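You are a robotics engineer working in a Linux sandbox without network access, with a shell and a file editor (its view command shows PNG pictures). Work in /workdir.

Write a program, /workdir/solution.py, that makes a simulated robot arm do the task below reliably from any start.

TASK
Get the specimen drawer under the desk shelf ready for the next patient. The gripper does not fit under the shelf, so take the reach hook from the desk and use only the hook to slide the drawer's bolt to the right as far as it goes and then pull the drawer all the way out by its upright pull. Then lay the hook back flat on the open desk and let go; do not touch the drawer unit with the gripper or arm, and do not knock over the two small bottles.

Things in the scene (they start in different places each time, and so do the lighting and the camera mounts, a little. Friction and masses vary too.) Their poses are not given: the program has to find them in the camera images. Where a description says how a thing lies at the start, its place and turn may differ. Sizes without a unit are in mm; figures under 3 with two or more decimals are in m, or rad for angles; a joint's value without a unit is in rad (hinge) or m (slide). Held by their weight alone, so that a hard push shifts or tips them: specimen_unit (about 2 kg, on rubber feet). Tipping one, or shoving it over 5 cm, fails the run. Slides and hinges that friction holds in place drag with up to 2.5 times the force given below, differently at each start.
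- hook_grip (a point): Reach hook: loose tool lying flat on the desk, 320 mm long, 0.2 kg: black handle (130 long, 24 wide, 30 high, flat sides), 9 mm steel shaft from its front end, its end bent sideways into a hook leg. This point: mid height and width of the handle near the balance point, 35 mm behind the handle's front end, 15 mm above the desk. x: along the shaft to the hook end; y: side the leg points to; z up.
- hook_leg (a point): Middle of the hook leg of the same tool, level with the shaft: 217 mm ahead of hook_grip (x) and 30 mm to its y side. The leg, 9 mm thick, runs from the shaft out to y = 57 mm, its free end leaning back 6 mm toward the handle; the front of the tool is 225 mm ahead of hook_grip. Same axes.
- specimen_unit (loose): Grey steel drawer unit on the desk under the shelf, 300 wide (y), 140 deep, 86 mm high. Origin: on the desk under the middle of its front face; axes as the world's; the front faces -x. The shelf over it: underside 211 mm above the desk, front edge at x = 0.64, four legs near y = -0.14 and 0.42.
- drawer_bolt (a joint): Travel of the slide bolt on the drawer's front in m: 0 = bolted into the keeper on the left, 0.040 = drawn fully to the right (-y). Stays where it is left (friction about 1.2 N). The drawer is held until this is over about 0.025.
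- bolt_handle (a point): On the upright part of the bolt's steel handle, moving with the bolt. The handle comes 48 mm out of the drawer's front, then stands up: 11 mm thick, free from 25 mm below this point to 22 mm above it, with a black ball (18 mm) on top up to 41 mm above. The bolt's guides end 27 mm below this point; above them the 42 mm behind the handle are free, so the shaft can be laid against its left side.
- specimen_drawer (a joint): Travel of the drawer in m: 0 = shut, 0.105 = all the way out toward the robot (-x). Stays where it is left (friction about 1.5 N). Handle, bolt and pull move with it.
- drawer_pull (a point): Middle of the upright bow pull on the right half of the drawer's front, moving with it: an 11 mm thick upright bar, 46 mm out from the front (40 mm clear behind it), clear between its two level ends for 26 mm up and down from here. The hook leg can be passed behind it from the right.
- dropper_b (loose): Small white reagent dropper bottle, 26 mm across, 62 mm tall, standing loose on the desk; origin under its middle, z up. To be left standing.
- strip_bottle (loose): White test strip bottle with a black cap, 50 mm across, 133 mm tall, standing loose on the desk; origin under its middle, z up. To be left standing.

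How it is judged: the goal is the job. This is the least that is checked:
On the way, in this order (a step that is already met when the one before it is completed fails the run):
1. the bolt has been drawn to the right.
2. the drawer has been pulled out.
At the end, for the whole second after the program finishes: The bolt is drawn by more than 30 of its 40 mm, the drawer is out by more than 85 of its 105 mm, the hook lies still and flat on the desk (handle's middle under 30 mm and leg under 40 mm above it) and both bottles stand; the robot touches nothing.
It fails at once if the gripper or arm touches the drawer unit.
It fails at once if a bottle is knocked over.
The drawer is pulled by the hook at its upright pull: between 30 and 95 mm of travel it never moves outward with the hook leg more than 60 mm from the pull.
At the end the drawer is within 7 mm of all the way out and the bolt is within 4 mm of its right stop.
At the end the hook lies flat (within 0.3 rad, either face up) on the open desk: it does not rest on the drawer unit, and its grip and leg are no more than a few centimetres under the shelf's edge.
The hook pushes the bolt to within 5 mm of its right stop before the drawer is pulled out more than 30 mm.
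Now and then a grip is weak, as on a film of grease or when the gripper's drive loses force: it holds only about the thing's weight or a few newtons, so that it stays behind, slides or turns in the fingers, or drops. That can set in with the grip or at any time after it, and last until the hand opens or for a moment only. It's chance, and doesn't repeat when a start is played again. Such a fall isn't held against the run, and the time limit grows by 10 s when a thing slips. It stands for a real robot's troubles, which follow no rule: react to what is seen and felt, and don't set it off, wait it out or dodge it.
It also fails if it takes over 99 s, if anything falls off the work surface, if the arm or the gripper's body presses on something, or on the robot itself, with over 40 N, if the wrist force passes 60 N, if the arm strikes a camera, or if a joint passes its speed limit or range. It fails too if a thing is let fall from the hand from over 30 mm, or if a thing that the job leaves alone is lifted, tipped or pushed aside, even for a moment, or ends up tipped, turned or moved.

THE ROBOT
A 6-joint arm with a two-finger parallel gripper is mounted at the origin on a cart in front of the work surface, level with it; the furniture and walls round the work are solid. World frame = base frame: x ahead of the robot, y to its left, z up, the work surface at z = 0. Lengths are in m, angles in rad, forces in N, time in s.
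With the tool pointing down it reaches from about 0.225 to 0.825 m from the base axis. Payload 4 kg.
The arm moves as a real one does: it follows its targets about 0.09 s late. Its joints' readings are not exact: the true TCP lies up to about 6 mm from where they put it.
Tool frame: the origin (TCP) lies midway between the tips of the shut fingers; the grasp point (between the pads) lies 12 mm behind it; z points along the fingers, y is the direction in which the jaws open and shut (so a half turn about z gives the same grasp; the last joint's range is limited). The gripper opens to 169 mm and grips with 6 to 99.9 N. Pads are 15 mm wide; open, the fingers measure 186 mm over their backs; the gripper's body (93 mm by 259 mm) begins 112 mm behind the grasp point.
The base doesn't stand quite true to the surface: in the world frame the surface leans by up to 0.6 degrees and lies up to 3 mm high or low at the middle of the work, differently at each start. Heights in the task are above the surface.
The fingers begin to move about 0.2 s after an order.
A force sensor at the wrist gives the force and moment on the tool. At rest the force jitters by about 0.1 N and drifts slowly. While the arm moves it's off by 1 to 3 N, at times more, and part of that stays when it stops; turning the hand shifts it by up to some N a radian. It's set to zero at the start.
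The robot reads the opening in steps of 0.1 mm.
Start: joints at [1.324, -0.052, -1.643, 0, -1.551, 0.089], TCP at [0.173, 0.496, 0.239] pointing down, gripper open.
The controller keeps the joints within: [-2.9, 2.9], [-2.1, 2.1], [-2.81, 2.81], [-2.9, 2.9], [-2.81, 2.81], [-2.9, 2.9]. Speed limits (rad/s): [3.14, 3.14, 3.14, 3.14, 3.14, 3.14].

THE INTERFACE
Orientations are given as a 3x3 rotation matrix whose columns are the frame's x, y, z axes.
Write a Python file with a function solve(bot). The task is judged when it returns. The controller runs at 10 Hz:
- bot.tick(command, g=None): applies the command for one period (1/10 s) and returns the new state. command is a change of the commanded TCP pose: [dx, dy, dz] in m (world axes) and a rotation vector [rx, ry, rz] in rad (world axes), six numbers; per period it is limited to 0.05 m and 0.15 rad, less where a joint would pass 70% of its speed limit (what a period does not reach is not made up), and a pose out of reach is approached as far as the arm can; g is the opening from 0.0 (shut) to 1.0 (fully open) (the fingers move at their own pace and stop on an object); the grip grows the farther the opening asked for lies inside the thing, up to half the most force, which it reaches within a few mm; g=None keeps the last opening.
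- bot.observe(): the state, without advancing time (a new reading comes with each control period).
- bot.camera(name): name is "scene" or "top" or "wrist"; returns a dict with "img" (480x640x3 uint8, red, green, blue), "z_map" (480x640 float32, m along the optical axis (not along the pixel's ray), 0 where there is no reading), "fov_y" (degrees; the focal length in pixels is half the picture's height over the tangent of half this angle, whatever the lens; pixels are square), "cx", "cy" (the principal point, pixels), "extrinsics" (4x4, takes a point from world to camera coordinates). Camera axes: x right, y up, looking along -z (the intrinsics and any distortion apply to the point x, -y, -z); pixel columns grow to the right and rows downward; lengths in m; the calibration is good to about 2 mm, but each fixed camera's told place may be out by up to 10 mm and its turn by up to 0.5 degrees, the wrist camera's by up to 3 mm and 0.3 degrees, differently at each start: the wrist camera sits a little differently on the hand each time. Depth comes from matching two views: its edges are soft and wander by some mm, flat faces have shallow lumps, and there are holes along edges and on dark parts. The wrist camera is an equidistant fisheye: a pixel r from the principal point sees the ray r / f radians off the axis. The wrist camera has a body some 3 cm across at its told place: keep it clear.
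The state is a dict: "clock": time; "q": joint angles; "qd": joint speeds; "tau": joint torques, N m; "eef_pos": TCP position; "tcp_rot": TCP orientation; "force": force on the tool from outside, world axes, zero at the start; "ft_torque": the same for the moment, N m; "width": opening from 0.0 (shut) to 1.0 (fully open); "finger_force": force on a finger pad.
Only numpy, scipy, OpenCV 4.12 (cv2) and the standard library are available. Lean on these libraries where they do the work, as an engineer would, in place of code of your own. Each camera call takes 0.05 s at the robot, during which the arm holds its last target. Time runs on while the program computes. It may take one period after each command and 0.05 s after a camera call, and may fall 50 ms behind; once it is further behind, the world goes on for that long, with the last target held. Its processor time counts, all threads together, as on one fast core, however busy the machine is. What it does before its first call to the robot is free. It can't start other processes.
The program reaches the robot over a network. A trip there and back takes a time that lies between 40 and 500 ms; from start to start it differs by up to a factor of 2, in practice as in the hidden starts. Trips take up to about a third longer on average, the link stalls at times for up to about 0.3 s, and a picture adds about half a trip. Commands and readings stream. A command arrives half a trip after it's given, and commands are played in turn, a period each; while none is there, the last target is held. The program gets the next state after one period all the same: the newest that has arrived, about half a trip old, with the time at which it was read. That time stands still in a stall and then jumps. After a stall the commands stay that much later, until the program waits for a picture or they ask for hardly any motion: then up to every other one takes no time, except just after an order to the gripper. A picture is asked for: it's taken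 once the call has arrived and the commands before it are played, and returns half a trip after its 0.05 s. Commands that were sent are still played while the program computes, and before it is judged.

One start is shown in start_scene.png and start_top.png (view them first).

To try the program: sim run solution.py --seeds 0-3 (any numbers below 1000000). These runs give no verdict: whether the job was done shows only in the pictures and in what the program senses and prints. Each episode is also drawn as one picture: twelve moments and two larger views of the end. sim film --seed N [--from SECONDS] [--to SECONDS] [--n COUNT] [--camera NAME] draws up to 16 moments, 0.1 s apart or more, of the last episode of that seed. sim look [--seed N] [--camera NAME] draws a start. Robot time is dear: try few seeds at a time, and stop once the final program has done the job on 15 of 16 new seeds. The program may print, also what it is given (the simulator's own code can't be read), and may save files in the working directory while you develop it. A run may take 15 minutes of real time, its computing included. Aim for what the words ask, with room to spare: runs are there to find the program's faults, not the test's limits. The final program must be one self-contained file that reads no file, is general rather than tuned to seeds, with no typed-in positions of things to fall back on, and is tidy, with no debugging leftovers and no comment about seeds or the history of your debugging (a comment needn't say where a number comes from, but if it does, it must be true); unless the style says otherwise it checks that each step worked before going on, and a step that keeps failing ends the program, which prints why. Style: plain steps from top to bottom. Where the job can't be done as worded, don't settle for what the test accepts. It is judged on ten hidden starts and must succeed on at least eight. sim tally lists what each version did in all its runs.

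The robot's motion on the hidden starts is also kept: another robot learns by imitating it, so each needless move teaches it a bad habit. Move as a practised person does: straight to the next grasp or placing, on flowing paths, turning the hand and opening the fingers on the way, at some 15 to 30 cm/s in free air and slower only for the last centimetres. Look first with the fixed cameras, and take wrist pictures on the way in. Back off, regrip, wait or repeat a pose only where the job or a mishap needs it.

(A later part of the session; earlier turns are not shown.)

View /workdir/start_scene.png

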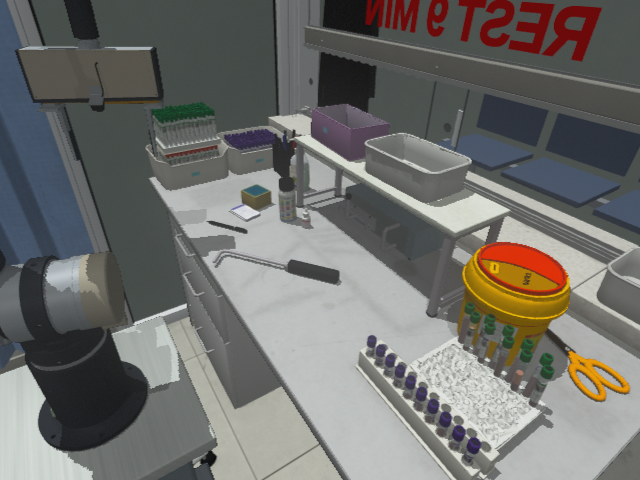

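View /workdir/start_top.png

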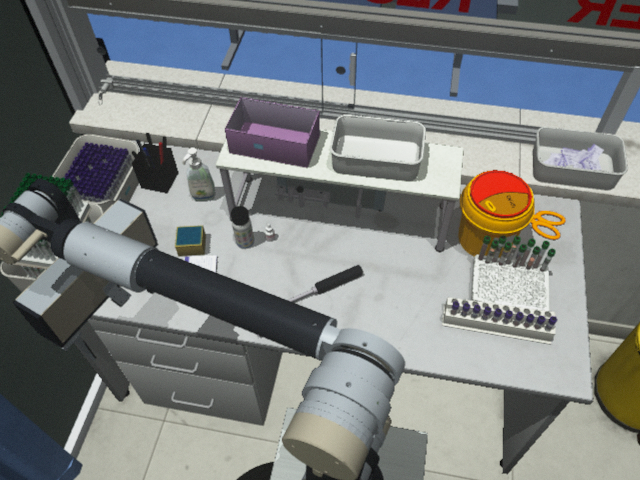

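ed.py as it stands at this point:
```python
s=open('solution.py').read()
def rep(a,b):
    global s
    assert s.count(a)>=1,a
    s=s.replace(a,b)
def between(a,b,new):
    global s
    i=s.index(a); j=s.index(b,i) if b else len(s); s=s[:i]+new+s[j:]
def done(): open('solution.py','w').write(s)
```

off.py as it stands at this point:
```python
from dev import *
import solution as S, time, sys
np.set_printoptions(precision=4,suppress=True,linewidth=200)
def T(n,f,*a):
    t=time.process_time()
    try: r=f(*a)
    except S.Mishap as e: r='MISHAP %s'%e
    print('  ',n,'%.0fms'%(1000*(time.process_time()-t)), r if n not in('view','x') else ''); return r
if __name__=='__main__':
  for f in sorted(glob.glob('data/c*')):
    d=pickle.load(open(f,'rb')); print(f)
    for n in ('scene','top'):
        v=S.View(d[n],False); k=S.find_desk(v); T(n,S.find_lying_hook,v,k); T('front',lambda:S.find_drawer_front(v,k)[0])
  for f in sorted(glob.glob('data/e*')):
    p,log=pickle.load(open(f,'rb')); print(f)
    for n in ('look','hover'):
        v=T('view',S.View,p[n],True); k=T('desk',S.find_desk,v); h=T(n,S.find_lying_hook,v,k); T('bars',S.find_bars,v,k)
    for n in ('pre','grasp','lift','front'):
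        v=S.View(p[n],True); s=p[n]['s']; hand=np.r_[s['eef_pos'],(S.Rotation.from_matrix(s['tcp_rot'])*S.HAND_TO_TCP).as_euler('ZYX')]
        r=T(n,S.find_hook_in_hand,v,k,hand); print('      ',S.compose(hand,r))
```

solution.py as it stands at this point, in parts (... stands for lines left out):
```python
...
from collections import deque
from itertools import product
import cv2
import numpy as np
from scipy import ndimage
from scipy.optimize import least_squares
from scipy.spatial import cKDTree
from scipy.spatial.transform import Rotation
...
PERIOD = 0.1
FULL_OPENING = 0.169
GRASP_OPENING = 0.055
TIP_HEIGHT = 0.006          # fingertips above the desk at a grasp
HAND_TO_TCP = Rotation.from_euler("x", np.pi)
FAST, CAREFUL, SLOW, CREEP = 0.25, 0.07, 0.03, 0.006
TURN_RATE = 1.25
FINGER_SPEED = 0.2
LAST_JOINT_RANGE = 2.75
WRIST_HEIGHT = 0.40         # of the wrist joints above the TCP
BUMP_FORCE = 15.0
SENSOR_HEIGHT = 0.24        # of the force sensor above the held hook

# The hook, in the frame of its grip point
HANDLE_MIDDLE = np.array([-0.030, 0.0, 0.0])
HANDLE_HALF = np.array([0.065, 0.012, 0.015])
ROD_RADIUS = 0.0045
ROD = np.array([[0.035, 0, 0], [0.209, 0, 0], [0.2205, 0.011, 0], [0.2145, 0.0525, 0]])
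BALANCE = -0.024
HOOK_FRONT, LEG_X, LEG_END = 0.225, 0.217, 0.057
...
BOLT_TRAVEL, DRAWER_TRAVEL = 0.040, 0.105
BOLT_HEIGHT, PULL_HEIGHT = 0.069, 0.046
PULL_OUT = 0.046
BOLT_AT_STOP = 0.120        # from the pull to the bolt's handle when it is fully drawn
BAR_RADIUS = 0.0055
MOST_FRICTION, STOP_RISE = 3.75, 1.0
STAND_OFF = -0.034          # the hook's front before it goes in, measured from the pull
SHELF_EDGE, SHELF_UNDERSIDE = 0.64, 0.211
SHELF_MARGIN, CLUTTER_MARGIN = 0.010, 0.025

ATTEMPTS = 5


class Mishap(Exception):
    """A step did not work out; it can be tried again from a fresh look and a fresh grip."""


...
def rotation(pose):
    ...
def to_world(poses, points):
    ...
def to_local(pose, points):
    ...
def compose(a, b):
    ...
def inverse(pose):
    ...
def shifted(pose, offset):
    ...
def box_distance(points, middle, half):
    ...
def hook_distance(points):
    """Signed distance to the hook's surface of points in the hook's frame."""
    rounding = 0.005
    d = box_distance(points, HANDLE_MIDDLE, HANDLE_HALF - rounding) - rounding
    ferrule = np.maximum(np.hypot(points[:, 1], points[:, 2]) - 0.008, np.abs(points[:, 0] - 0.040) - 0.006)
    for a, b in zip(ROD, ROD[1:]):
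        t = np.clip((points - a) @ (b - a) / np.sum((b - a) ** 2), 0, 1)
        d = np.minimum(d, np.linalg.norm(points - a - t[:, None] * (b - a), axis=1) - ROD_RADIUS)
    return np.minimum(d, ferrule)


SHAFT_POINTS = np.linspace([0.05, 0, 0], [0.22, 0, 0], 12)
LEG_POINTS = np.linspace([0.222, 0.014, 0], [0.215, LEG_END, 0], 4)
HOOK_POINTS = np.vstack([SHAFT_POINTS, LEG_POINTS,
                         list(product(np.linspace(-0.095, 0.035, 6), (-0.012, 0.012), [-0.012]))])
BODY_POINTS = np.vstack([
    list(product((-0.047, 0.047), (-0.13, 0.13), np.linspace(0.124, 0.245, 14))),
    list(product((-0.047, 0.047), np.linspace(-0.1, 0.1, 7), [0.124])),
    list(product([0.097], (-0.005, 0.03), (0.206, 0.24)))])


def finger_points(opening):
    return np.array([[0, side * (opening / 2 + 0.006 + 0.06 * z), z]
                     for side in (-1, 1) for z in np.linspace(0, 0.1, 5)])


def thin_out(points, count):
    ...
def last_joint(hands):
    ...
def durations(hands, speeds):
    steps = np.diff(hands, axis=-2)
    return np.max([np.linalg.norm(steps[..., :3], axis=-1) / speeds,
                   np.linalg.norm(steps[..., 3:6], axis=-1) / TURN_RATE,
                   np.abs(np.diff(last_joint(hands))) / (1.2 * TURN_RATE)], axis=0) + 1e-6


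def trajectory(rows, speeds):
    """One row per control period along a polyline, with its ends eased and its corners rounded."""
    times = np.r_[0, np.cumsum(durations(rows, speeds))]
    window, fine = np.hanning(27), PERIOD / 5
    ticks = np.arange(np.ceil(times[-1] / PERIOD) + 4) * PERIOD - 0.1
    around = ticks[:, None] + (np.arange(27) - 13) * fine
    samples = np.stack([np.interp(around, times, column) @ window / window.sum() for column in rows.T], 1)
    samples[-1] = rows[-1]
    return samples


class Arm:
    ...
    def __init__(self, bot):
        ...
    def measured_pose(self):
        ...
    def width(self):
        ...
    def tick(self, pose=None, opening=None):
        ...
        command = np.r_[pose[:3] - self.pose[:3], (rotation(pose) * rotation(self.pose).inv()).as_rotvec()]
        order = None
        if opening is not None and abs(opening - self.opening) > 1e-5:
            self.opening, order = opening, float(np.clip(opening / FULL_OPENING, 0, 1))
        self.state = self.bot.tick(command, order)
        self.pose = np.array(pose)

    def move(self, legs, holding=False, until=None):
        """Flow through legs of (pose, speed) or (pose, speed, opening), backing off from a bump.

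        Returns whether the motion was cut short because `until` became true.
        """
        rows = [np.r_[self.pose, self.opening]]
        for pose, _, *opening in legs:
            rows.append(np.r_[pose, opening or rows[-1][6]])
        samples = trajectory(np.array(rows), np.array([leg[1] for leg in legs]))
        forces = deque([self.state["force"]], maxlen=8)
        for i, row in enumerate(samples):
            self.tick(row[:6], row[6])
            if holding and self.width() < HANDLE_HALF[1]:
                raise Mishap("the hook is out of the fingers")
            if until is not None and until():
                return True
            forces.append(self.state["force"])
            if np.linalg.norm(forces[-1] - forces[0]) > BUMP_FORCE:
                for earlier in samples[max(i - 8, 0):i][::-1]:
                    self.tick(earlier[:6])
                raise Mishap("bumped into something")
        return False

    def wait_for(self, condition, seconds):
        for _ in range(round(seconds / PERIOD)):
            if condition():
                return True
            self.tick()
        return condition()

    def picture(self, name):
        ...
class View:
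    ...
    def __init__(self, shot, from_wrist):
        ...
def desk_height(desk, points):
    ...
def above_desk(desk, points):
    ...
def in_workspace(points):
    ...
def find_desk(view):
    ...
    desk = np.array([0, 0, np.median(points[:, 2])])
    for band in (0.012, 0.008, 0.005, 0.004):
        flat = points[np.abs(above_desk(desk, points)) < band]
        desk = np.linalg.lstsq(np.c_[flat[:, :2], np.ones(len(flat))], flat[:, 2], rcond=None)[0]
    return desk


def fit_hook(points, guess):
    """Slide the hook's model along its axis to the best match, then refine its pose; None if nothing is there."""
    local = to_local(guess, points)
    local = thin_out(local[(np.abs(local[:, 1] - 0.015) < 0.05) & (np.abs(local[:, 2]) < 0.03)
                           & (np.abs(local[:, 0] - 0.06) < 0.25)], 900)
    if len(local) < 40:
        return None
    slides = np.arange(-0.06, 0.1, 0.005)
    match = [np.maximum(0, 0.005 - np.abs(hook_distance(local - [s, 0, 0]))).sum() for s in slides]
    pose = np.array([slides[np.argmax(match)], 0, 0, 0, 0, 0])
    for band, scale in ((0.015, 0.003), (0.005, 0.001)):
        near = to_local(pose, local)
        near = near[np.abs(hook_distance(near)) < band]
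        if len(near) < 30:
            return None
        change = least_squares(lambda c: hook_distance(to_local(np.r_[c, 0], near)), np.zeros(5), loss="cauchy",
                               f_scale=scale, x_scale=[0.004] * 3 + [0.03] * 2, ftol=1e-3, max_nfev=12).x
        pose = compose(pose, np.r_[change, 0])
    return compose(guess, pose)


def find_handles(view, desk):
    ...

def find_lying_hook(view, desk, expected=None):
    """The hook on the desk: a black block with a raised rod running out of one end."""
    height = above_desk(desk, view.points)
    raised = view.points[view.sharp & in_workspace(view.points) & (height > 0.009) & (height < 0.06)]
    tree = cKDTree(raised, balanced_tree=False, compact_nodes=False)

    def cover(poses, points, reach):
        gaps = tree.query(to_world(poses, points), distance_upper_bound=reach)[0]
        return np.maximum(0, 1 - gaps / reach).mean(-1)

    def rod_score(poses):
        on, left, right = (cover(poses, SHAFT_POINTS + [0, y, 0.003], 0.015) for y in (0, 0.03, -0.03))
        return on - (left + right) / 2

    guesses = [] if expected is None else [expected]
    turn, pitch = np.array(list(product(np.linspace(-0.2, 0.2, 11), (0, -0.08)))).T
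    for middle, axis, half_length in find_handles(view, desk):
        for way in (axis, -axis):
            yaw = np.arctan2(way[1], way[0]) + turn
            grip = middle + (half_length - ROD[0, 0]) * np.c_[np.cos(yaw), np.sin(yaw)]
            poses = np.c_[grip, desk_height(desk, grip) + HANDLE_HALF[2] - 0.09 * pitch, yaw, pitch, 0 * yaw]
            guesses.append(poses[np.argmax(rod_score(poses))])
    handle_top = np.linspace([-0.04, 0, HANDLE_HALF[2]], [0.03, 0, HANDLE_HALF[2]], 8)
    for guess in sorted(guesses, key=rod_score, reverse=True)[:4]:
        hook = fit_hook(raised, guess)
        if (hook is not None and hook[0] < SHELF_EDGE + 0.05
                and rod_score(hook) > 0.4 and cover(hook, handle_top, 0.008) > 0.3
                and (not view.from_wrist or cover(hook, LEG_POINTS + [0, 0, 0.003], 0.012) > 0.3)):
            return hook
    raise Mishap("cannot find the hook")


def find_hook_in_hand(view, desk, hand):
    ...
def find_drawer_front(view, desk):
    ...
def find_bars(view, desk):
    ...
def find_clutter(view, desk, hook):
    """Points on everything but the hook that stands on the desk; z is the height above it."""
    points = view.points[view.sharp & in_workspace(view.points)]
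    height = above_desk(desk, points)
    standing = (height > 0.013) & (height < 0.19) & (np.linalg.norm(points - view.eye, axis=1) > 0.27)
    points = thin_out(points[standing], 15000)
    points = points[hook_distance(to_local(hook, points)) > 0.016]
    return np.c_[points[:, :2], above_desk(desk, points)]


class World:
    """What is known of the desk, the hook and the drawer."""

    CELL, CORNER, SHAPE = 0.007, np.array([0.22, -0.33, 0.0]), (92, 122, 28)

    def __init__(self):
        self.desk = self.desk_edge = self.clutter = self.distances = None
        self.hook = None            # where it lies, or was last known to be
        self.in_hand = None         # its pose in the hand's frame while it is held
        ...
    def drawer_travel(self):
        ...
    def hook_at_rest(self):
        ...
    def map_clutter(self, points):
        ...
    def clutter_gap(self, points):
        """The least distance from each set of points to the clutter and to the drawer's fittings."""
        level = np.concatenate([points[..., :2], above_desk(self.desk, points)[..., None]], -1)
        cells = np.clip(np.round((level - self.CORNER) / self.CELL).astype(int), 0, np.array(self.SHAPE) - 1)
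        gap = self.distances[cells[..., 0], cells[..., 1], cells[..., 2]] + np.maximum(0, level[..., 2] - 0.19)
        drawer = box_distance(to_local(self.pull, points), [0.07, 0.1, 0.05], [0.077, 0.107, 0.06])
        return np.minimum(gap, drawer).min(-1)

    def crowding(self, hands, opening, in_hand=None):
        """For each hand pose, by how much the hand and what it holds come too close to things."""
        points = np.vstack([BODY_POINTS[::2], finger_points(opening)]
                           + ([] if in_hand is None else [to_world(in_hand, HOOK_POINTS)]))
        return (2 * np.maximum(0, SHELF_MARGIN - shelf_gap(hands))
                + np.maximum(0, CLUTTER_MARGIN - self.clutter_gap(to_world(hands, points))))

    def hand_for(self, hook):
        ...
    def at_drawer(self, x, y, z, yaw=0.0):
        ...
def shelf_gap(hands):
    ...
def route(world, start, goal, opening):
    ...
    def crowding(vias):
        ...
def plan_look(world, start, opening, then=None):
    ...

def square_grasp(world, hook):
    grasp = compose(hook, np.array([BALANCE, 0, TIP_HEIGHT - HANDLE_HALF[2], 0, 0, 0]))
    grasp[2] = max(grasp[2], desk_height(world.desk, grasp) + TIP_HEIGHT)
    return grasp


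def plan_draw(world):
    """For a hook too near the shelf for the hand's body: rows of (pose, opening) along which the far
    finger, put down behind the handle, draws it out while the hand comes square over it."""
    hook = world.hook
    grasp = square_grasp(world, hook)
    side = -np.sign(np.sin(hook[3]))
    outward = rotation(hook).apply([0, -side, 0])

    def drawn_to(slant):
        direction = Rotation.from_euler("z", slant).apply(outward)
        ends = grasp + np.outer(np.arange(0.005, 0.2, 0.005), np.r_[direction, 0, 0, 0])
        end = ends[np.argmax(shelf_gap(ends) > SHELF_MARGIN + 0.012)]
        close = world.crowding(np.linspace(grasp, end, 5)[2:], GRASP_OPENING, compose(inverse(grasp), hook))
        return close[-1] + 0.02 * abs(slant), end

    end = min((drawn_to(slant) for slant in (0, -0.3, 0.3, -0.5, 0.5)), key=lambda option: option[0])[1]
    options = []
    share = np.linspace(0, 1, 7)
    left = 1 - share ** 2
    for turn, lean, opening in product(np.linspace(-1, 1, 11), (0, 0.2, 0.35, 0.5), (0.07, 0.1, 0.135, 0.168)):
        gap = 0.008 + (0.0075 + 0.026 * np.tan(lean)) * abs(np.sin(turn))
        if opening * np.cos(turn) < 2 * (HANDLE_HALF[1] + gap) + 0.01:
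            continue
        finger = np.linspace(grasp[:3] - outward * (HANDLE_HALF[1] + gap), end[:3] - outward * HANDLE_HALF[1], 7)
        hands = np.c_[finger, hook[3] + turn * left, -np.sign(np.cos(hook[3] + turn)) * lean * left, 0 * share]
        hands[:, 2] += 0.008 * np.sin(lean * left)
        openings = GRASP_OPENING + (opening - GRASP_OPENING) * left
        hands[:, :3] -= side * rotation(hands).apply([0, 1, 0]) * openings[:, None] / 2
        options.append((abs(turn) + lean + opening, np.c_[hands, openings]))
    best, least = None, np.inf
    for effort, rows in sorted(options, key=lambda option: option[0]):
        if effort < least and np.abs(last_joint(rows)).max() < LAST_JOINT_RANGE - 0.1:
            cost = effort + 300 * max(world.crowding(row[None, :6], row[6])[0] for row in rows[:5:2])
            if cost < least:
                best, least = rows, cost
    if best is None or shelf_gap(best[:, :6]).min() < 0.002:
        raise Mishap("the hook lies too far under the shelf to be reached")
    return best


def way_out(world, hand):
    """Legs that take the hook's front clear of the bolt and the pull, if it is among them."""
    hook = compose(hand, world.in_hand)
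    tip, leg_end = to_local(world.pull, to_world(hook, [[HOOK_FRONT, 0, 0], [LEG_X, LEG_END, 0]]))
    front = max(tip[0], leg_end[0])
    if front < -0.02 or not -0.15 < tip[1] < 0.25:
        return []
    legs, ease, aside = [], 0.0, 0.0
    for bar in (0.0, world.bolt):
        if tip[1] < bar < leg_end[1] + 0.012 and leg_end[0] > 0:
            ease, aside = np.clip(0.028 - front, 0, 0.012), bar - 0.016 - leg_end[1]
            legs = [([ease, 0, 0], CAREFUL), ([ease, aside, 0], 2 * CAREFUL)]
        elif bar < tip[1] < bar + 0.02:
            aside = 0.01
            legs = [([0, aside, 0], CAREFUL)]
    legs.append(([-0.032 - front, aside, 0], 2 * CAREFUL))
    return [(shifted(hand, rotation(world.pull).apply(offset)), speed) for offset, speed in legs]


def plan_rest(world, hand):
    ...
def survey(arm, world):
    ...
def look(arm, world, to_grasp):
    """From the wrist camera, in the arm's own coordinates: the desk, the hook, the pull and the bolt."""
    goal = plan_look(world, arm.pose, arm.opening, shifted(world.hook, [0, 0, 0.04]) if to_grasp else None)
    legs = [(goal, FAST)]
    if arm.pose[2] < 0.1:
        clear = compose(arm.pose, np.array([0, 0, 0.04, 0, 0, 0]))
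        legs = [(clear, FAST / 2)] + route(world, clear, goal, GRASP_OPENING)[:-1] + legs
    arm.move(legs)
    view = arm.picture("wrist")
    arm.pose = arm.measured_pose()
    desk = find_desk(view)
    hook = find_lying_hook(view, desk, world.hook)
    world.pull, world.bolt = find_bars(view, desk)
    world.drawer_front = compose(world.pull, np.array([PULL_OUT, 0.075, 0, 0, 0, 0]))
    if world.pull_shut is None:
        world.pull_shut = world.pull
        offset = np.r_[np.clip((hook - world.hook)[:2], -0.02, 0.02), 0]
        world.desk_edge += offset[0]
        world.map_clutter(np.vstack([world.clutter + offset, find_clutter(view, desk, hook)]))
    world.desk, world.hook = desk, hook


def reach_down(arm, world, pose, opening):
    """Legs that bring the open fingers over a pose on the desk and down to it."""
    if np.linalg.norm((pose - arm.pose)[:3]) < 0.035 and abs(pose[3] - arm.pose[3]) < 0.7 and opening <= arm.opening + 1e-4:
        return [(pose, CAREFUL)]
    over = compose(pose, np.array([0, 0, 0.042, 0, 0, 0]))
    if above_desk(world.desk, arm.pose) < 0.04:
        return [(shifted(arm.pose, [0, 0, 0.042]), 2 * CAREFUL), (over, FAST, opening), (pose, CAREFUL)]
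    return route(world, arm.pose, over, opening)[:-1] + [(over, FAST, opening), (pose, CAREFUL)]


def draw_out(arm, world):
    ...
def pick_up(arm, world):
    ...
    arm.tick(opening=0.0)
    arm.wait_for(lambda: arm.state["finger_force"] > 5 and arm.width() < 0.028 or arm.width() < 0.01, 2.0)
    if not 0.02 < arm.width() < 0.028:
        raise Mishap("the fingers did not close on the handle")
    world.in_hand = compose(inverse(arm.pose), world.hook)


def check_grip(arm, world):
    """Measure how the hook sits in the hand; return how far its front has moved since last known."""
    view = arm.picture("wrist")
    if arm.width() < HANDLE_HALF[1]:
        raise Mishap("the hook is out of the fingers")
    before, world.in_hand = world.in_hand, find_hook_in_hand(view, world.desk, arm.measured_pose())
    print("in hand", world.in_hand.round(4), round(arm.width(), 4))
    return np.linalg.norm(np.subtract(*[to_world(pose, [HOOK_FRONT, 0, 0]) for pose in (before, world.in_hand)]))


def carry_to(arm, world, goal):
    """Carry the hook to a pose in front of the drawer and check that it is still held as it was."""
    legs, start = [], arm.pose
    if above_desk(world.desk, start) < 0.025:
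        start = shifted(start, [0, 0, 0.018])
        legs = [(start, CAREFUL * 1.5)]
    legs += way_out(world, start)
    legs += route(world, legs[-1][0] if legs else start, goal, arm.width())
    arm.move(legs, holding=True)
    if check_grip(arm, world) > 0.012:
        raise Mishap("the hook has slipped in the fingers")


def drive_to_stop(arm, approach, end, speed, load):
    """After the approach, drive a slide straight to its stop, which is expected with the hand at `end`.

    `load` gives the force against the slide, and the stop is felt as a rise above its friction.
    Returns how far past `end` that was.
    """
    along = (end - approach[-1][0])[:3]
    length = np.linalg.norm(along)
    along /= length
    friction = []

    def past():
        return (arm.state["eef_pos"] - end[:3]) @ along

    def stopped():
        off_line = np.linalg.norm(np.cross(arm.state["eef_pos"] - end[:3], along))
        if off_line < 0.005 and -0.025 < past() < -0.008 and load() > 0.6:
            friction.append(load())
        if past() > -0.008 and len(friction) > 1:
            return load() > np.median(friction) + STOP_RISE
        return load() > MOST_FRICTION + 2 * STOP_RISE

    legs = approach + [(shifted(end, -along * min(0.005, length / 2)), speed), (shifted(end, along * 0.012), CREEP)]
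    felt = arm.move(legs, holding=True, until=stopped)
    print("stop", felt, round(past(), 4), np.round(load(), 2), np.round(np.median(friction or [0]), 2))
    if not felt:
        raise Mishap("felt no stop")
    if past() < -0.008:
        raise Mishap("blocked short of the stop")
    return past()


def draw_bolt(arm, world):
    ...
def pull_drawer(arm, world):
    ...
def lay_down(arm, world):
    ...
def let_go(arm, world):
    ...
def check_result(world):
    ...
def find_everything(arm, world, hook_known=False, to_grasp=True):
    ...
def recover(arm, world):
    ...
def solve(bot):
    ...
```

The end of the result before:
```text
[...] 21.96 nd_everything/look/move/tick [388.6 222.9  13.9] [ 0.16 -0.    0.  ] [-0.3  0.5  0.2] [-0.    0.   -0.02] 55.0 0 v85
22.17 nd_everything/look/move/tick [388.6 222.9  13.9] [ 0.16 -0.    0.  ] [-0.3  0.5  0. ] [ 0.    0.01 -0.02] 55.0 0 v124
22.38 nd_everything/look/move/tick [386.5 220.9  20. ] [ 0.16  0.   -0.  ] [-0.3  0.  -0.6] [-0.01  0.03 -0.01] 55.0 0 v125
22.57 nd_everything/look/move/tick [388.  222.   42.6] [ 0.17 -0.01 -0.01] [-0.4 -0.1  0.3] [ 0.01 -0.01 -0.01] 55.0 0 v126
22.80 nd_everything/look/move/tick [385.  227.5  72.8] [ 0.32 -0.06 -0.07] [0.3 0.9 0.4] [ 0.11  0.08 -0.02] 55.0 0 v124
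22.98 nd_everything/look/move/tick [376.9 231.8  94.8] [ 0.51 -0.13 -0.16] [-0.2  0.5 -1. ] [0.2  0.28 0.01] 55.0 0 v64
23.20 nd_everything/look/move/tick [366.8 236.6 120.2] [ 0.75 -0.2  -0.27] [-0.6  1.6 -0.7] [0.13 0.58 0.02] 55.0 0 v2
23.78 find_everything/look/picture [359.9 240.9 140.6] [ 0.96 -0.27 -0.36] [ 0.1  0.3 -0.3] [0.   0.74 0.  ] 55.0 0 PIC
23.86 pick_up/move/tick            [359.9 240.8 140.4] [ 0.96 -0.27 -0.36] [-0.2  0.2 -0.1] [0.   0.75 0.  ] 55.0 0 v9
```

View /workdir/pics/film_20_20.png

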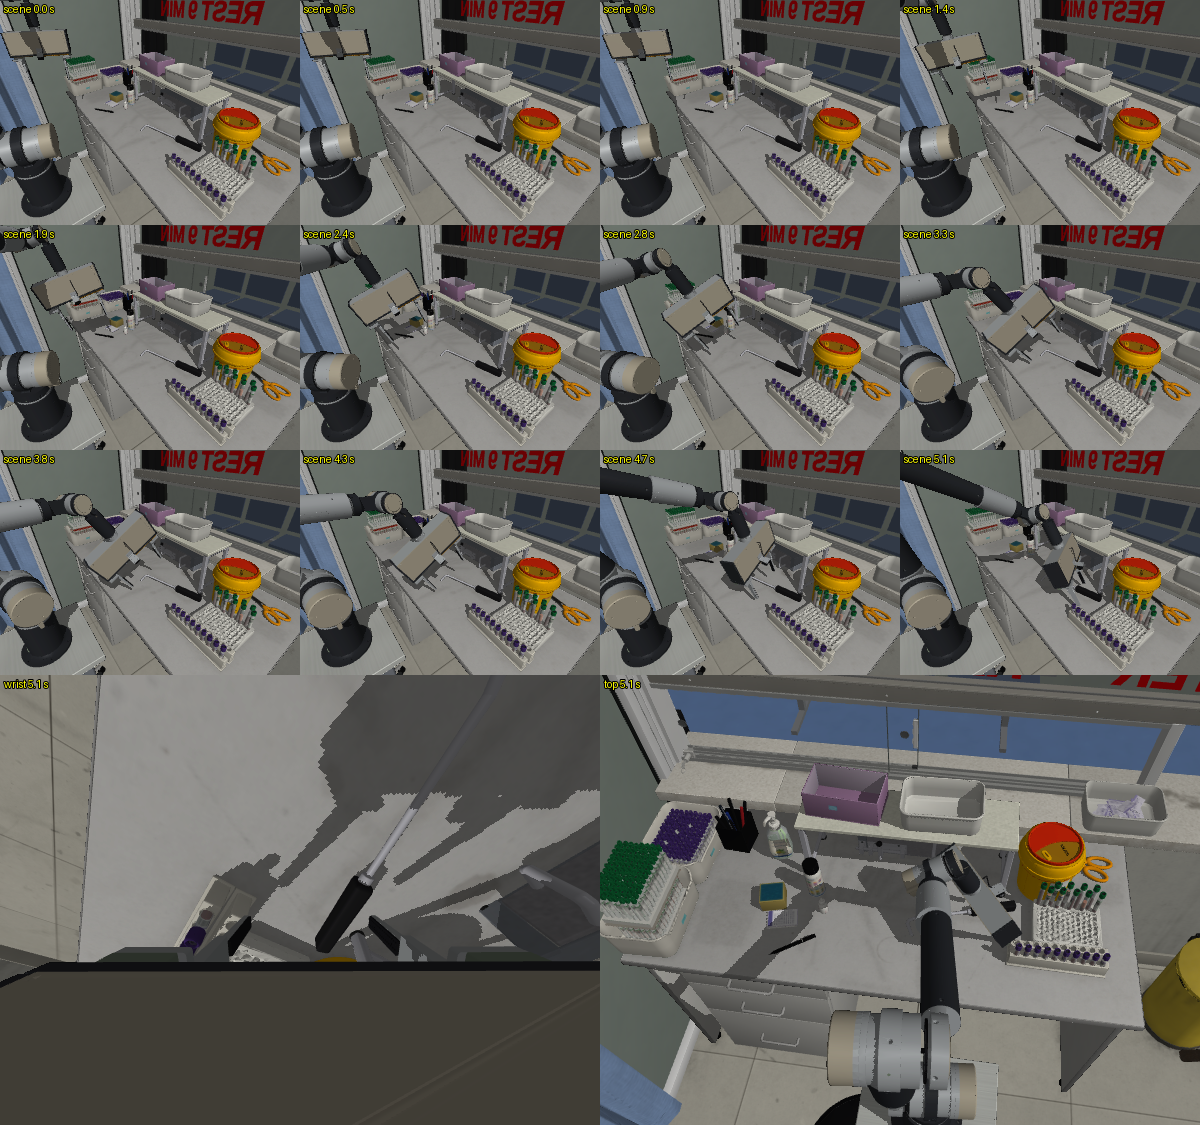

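```bash
cd /workdir; python3 - <<'E'
from ed import *
between("def trajectory","class Arm",'''def trajectory(poses, speeds):
    """A pose for each control period along a polyline, with the ends eased and the corners rounded,
    and the number of the leg that each is on."""
    times = np.r_[0, np.cumsum(durations(poses, speeds))]
    ticks = np.arange(-1, np.ceil(times[-1] / PERIOD) + 3) * PERIOD
    window = np.hanning(27)
    around = ticks[:, None] + np.linspace(-0.26, 0.26, len(window))
    samples = np.stack([np.interp(around, times, column) @ window / window.sum() for column in poses.T], 1)
    samples[-1] = poses[-1]
    return samples, np.searchsorted(times[1:-1], ticks)


''')
between("    def move(self, legs","    def wait_for",'''    def move(self, legs, holding=False, until=None):
        """Flow through legs of (pose, speed), backing off from a bump. A third item in a leg is an
        opening, ordered as that leg begins. Returns whether `until` cut the motion short."""
        samples, on_leg = trajectory(np.array([self.pose] + [leg[0] for leg in legs]), np.array([leg[1] for leg in legs]))
        forces = deque([self.state["force"]], maxlen=8)
        for i, pose in enumerate(samples):
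            self.tick(pose, *legs[on_leg[i]][2:])
            if holding and self.width() < HANDLE_HALF[1]:
                raise Mishap("the hook is out of the fingers")
            if until is not None and until():
                return True
            forces.append(self.state["force"])
            if np.linalg.norm(forces[-1] - forces[0]) > BUMP_FORCE:
                for earlier in samples[max(i - 8, 0):i][::-1]:
                    self.tick(earlier)
                raise Mishap("bumped into something")
        return False

''')
rep("np.linspace(-0.1, 0.1, 7), [0.124])),","np.linspace(-0.11, 0.11, 12), [0.124])),\n    list(product([0], (-0.13, 0.13), [0.124])),")
rep("BODY_POINTS[::2]","BODY_POINTS")
rep("np.linspace(0, 0.1, 5)","np.linspace(0, 0.1, 7)")
rep('''    standing = (height > 0.013) & (height < 0.19) & (np.linalg.norm(points - view.eye, axis=1) > 0.27)
''','''    by_shelf = (points[:, 0] > SHELF_EDGE - 0.02) & (np.abs(points[:, 1] - 0.14) < 0.31)
    standing = ((height > (0.006 if view.from_wrist else 0.014)) & (height < np.where(by_shelf, 0.18, 0.21))
                & (np.linalg.norm(points - view.eye, axis=1) > 0.27))
''')
rep("(92, 122, 28)","(92, 122, 32)"); rep("level[..., 2] - 0.19","level[..., 2] - 0.22")
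between("def plan_draw","def way_out",'''def raised(hand):
    return compose(hand, np.array([0, 0, 0.042, 0, 0, 0]))


def toward_robot(hook):
    """The level direction square to the hook that leads away from the shelf."""
    return np.sign(np.sin(hook[3])) * np.array([-np.sin(hook[3]), np.cos(hook[3]), 0])


def plan_grasp(world):
    """The pose and opening for gripping the hook, or None if there is no room for the hand.

    Near the shelf the hand stands off to the robot's side with its jaws wider, and the far pad
    draws the handle to the middle as they close.
    """
    square = square_grasp(world, world.hook)
    in_hand = compose(inverse(square), world.hook)
    for offset in np.arange(0, 0.065, 0.004):
        grasp = shifted(square, offset * toward_robot(world.hook))
        grasp[2] += desk_height(world.desk, grasp) - desk_height(world.desk, square)
        opening = max(GRASP_OPENING, 2 * (offset + HANDLE_HALF[1] + 0.008))
        if shelf_gap(grasp) >= SHELF_MARGIN:
            close = world.crowding(np.array([grasp, raised(grasp)]), opening, in_hand if offset else None)
            return (grasp, opening) if close.max() <= (MOST_CROWDING / 2 if offset else MOST_CROWDING) else None
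    return None


def plan_rake(world):
    """Start, end and opening of a stroke in which the fingertips, leaning in behind the handle at
    its balance point, draw the hook out to where it can be gripped; and the hook's pose after it."""
    square, outward = square_grasp(world, world.hook), toward_robot(world.hook)
    in_hand = compose(inverse(square), world.hook)
    strokes = []
    for slant in (0, -0.25, 0.25, -0.5, 0.5):
        ends = square + np.outer(np.arange(0.03, 0.2, 0.005), np.r_[Rotation.from_euler("z", slant).apply(outward), 0, 0, 0])
        end = ends[np.argmax(shelf_gap(ends) > SHELF_MARGIN + 0.012)]
        close = world.crowding(np.linspace(square, end, 4)[2:], GRASP_OPENING, in_hand)
        strokes.append((close.sum() + 0.01 * abs(slant), end))
    end = min(strokes, key=lambda stroke: stroke[0])[1]
    stroke = np.r_[(end - square)[:2], desk_height(world.desk, end) - desk_height(world.desk, square)]
    options = []
    for turn, lean in product(np.arange(-4, 5) * 0.2, (0.35, 0.5, 0.65)):
        yaw, opening = np.arctan2(-outward[1], -outward[0]) + turn, 0.002 if turn else 0.03
        tip = square[:3] + 0.018 * np.tan(lean) * np.array([np.cos(yaw), np.sin(yaw), 0]) + [0, 0, 0.008 * np.sin(lean)]
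        touching = np.r_[tip - outward * (HANDLE_HALF[1] + 0.008), yaw, -lean, 0]
        start, finish = shifted(touching, -0.011 * outward), shifted(touching, stroke)
        close = world.crowding(np.vstack([raised(start), np.linspace(start, finish, 4), raised(finish)]), opening).max()
        options.append((100 * close + abs(turn) + 0.3 * bool(turn) + lean, close, start, finish, opening))
    _, close, start, finish, opening = min(options, key=lambda option: option[0])
    if close > MOST_CROWDING:
        raise Mishap("there is no room for the hand at the hook")
    return start, finish, opening, shifted(world.hook, stroke)


''')
between("def reach_down","def check_grip",'''def reach_over(arm, world, pose, opening):
    """Legs that bring the fingers, at an opening, to just over a pose on the desk."""
    legs, start = [], arm.pose
    if above_desk(world.desk, start) < 0.03:
        start = raised(start)
        legs = [(start, 2 * CAREFUL)]
    return legs + [(via, speed, opening) for via, speed in route(world, start, raised(pose), opening)]


def rake_out(arm, world):
    """Draw the hook away from the shelf with the fingertips, and see from above how it lies then."""
    start, finish, opening, hook = plan_rake(world)
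    arm.move(reach_over(arm, world, start, opening) + [(start, CAREFUL), (finish, 1.5 * CAREFUL)])
    world.hook = hook
    grasp = square_grasp(world, hook)
    arm.move(reach_over(arm, world, grasp, GRASP_OPENING))
    found = find_hook_in_hand(arm.picture("wrist"), world.desk, grasp)
    print("raked", found.round(4), start.round(3), finish.round(3))
    world.hook = compose(grasp, found)


def firm_grip(arm):
    return arm.state["finger_force"] > FIRM_GRIP and abs(arm.width() - 2 * HANDLE_HALF[1]) < 0.002


def pick_up(arm, world):
    """Grip the handle squarely at its balance point."""
    plan = plan_grasp(world)
    if plan is None:
        rake_out(arm, world)
        plan = plan_grasp(world)
    if plan is None:
        raise Mishap("there is no room for the hand at the hook")
    grasp, opening = plan
    if abs(last_joint(grasp)) > LAST_JOINT_RANGE:
        raise Mishap("the hook points at the robot, and the wrist cannot turn that far")
    print("grasp", grasp.round(3), round(opening, 3))
    arm.move(reach_over(arm, world, grasp, opening) + [(grasp, CAREFUL)])
    for _ in range(2):
        arm.tick(opening=0.0)
        arm.wait_for(lambda: arm.state["finger_force"] > 5 and arm.width() < 0.028 or arm.width() < 0.01, 2.5)
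        if arm.wait_for(lambda: firm_grip(arm), 0.4):
            world.in_hand = compose(inverse(square_grasp(world, world.hook)), world.hook)
            return
        print("weak grip; gripping again", arm.width(), arm.state["finger_force"])
        let_go(arm, world)
    world.hook = compose(arm.pose, compose(inverse(square_grasp(world, world.hook)), world.hook))
    raise Mishap("cannot get a firm grip on the handle")


''')
rep("FINGER_SPEED = 0.2\n","FIRM_GRIP = 42.0\n")
rep("SHELF_MARGIN, CLUTTER_MARGIN = 0.010, 0.025\n","SHELF_MARGIN, CLUTTER_MARGIN = 0.010, 0.025\nMOST_CROWDING = 0.017       # how much of the margin to the clutter may be given up\n")
rep('''        raise Mishap("the hook has slipped in the fingers")
''','''        raise Mishap("the hook has slipped in the fingers")
    if not firm_grip(arm):
        raise Mishap("the grip has gone weak")
''')
rep('''    friction = []

''','''    friction, width = [], arm.width()

''')
rep('''    def stopped():
''','''    def stopped():
        if arm.width() > width + 0.0008:
            raise Mishap("the hook is turning in the fingers")
''')
rep("        clear = compose(arm.pose, np.array([0, 0, 0.04, 0, 0, 0]))\n","        clear = raised(arm.pose)\n")
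rep("    raised = view.points[view.sharp & in_work","    points = view.points[view.sharp & in_work")
rep("cKDTree(raised,","cKDTree(points,"); rep("fit_hook(raised, guess)","fit_hook(points, guess)")
rep("def cover(poses, points, reach):\n        gaps = tree.query(to_world(poses, points)","def cover(poses, model, reach):\n        gaps = tree.query(to_world(poses, model)")
done()
E
cat > pl.py <<'E'
from off import *
class A:
    pass
def build(f):
    rec=pickle.load(open(f,'rb')); pics=[r for r in rec if r[0]=='c']
    class B:
        i=0
        def observe(s): return pics[max(s.i-1,0)][4]
        def camera(s,n): s.i+=1; return pics[s.i-1][3]
        def tick(s,c,g=None): return s.observe()
    arm=S.Arm(B()); w=S.World(); T('survey',S.survey,arm,w); T('look',S.look,arm,w,True); return arm,w
if __name__=='__main__':
  ims=[]
  for f in sys.argv[1:]:
    print(f); arm,w=build(f); print(w.hook,w.desk_edge)
    g=T('grasp',S.plan_grasp,w)
    H=(w.distances==0).sum(2)*w.CELL; im=cv2.resize(jet(H[::-1,::-1],0,.22),None,fx=5,fy=5,interpolation=0)
    def dot(P,c):
        for p in P: cv2.circle(im,(int((121.5-(p[1]+.33)/.007)*5),int((91.5-(p[0]-.22)/.007)*5)),2,c,-1)
    dot(S.to_world(w.hook,S.HOOK_POINTS),(255,255,255))
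    if g is None:
        r=T('rake',S.plan_rake,w)
        if not isinstance(r,str):
            dot(S.to_world(r[0],np.vstack([S.BODY_POINTS,S.finger_points(r[2])])),(255,0,255)); dot(S.to_world(r[3],S.HOOK_POINTS),(160,160,160))
            print('   crowd',w.crowding(np.array([r[0],r[1]]),r[2]),S.shelf_gap(r[0]))
            l=T('route',S.reach_over,arm,w,r[0],r[2])
    else: dot(S.to_world(g[0],np.vstack([S.BODY_POINTS,S.finger_points(g[1])])),(255,0,255))
    ims.append(im)
  while len(ims)%3: ims.append(im*0)
  save('a.png',np.vstack([np.hstack(ims[k:k+3]) for k in range(0,len(ims),3)]))
E
export OMP_NUM_THREADS=1 OPENBLAS_NUM_THREADS=1; python3 pl.py data/r* old/r2607* old/r2539*
```

View /workdir/a.png

```text
data/r2790_9270.pkl
   survey 155ms None
   look 218ms None
[ 0.6001  0.1339  0.0219 -1.8544  0.0021 -0.    ] 0.2910456890094617
   grasp 2ms None
   rake 25ms (array([ 0.6497,  0.1445,  0.0182, -0.2836, -0.65  ,  0.    ]), array([ 0.5095,  0.1853,  0.0182, -0.2836, -0.65  ,  0.    ]), 0.03, array([ 0.4704,  0.1717,  0.0219, -1.8544,  0.0021, -0.    ]))
   crowd [0. 0.] 0.027489874906533707
   route 1ms [(array([ 0.6253,  0.1516,  0.0516, -0.2836, -0.65  ,  0.    ]), 0.25, 0.03)]
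data/r2791_9171.pkl
   survey 101ms None
   look 186ms None
[ 0.5845 -0.0937  0.0233  1.8651  0.0158  0.0004] 0.2963375852768959
   grasp 2ms None
   rake 28ms (array([ 0.6306, -0.1107,  0.0191, -0.3057, -0.5   ,  0.    ]), array([ 0.5075, -0.0904,  0.0174, -0.3057, -0.5   ,  0.    ]), 0.002, array([ 0.4719, -0.0702,  0.0216,  1.8651,  0.0158,  0.0004]))
   crowd [0.0052 0.    ] 0.013413159081007209
   route 2ms [(array([ 0.6114, -0.1047,  0.056 , -0.3057, -0.5   ,  0.    ]), 0.25, 0.002)]
data/r2792_6035.pkl
   survey 155ms None
   look 207ms None
[ 0.6157  0.046   0.0197 -1.7622  0.0113 -0.    ] 0.2972338139694667
   grasp 2ms None
   rake 30ms (array([ 0.6642,  0.0612,  0.016 , -0.1914, -0.65  ,  0.    ]), array([ 0.5132,  0.1295,  0.0143, -0.1914, -0.65  ,  0.    ]), 0.03, array([ 0.4756,  0.1122,  0.0179, -1.7622,  0.0113, -0.    ]))
   crowd [0. 0.] 0.01669255420842658
   route 1ms [(array([ 0.6392,  0.066 ,  0.0495, -0.1914, -0.65  ,  0.    ]), 0.25, 0.03)]
data/r2797_9125.pkl
   survey 170ms None
   look 196ms None
[ 0.5317  0.0326  0.0203 -1.4447  0.0027 -0.    ] 0.29771066937001767
   grasp 2ms (array([ 0.493 ,  0.0519,  0.0111, -1.4447,  0.0027, -0.    ]), np.float64(0.112))
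old/r2607_1478.pkl
   survey 193ms None
   look 146ms None
[0.5254 0.0341 0.0211 2.1454 0.0054 0.    ] 0.2955676410739092
   grasp 2ms (array([ 0.4948, -0.0144,  0.0125,  2.1454,  0.0054,  0.    ]), np.float64(0.14400000000000002))
old/r2539_4808.pkl
   survey 133ms None
   look 191ms None
[ 0.4278  0.0325  0.0154  0.3829 -0.0102 -0.    ] 0.2955866385510614
   grasp 1ms (array([ 0.4056,  0.0236,  0.0065,  0.3829, -0.0102, -0.    ]), 0.055)
```

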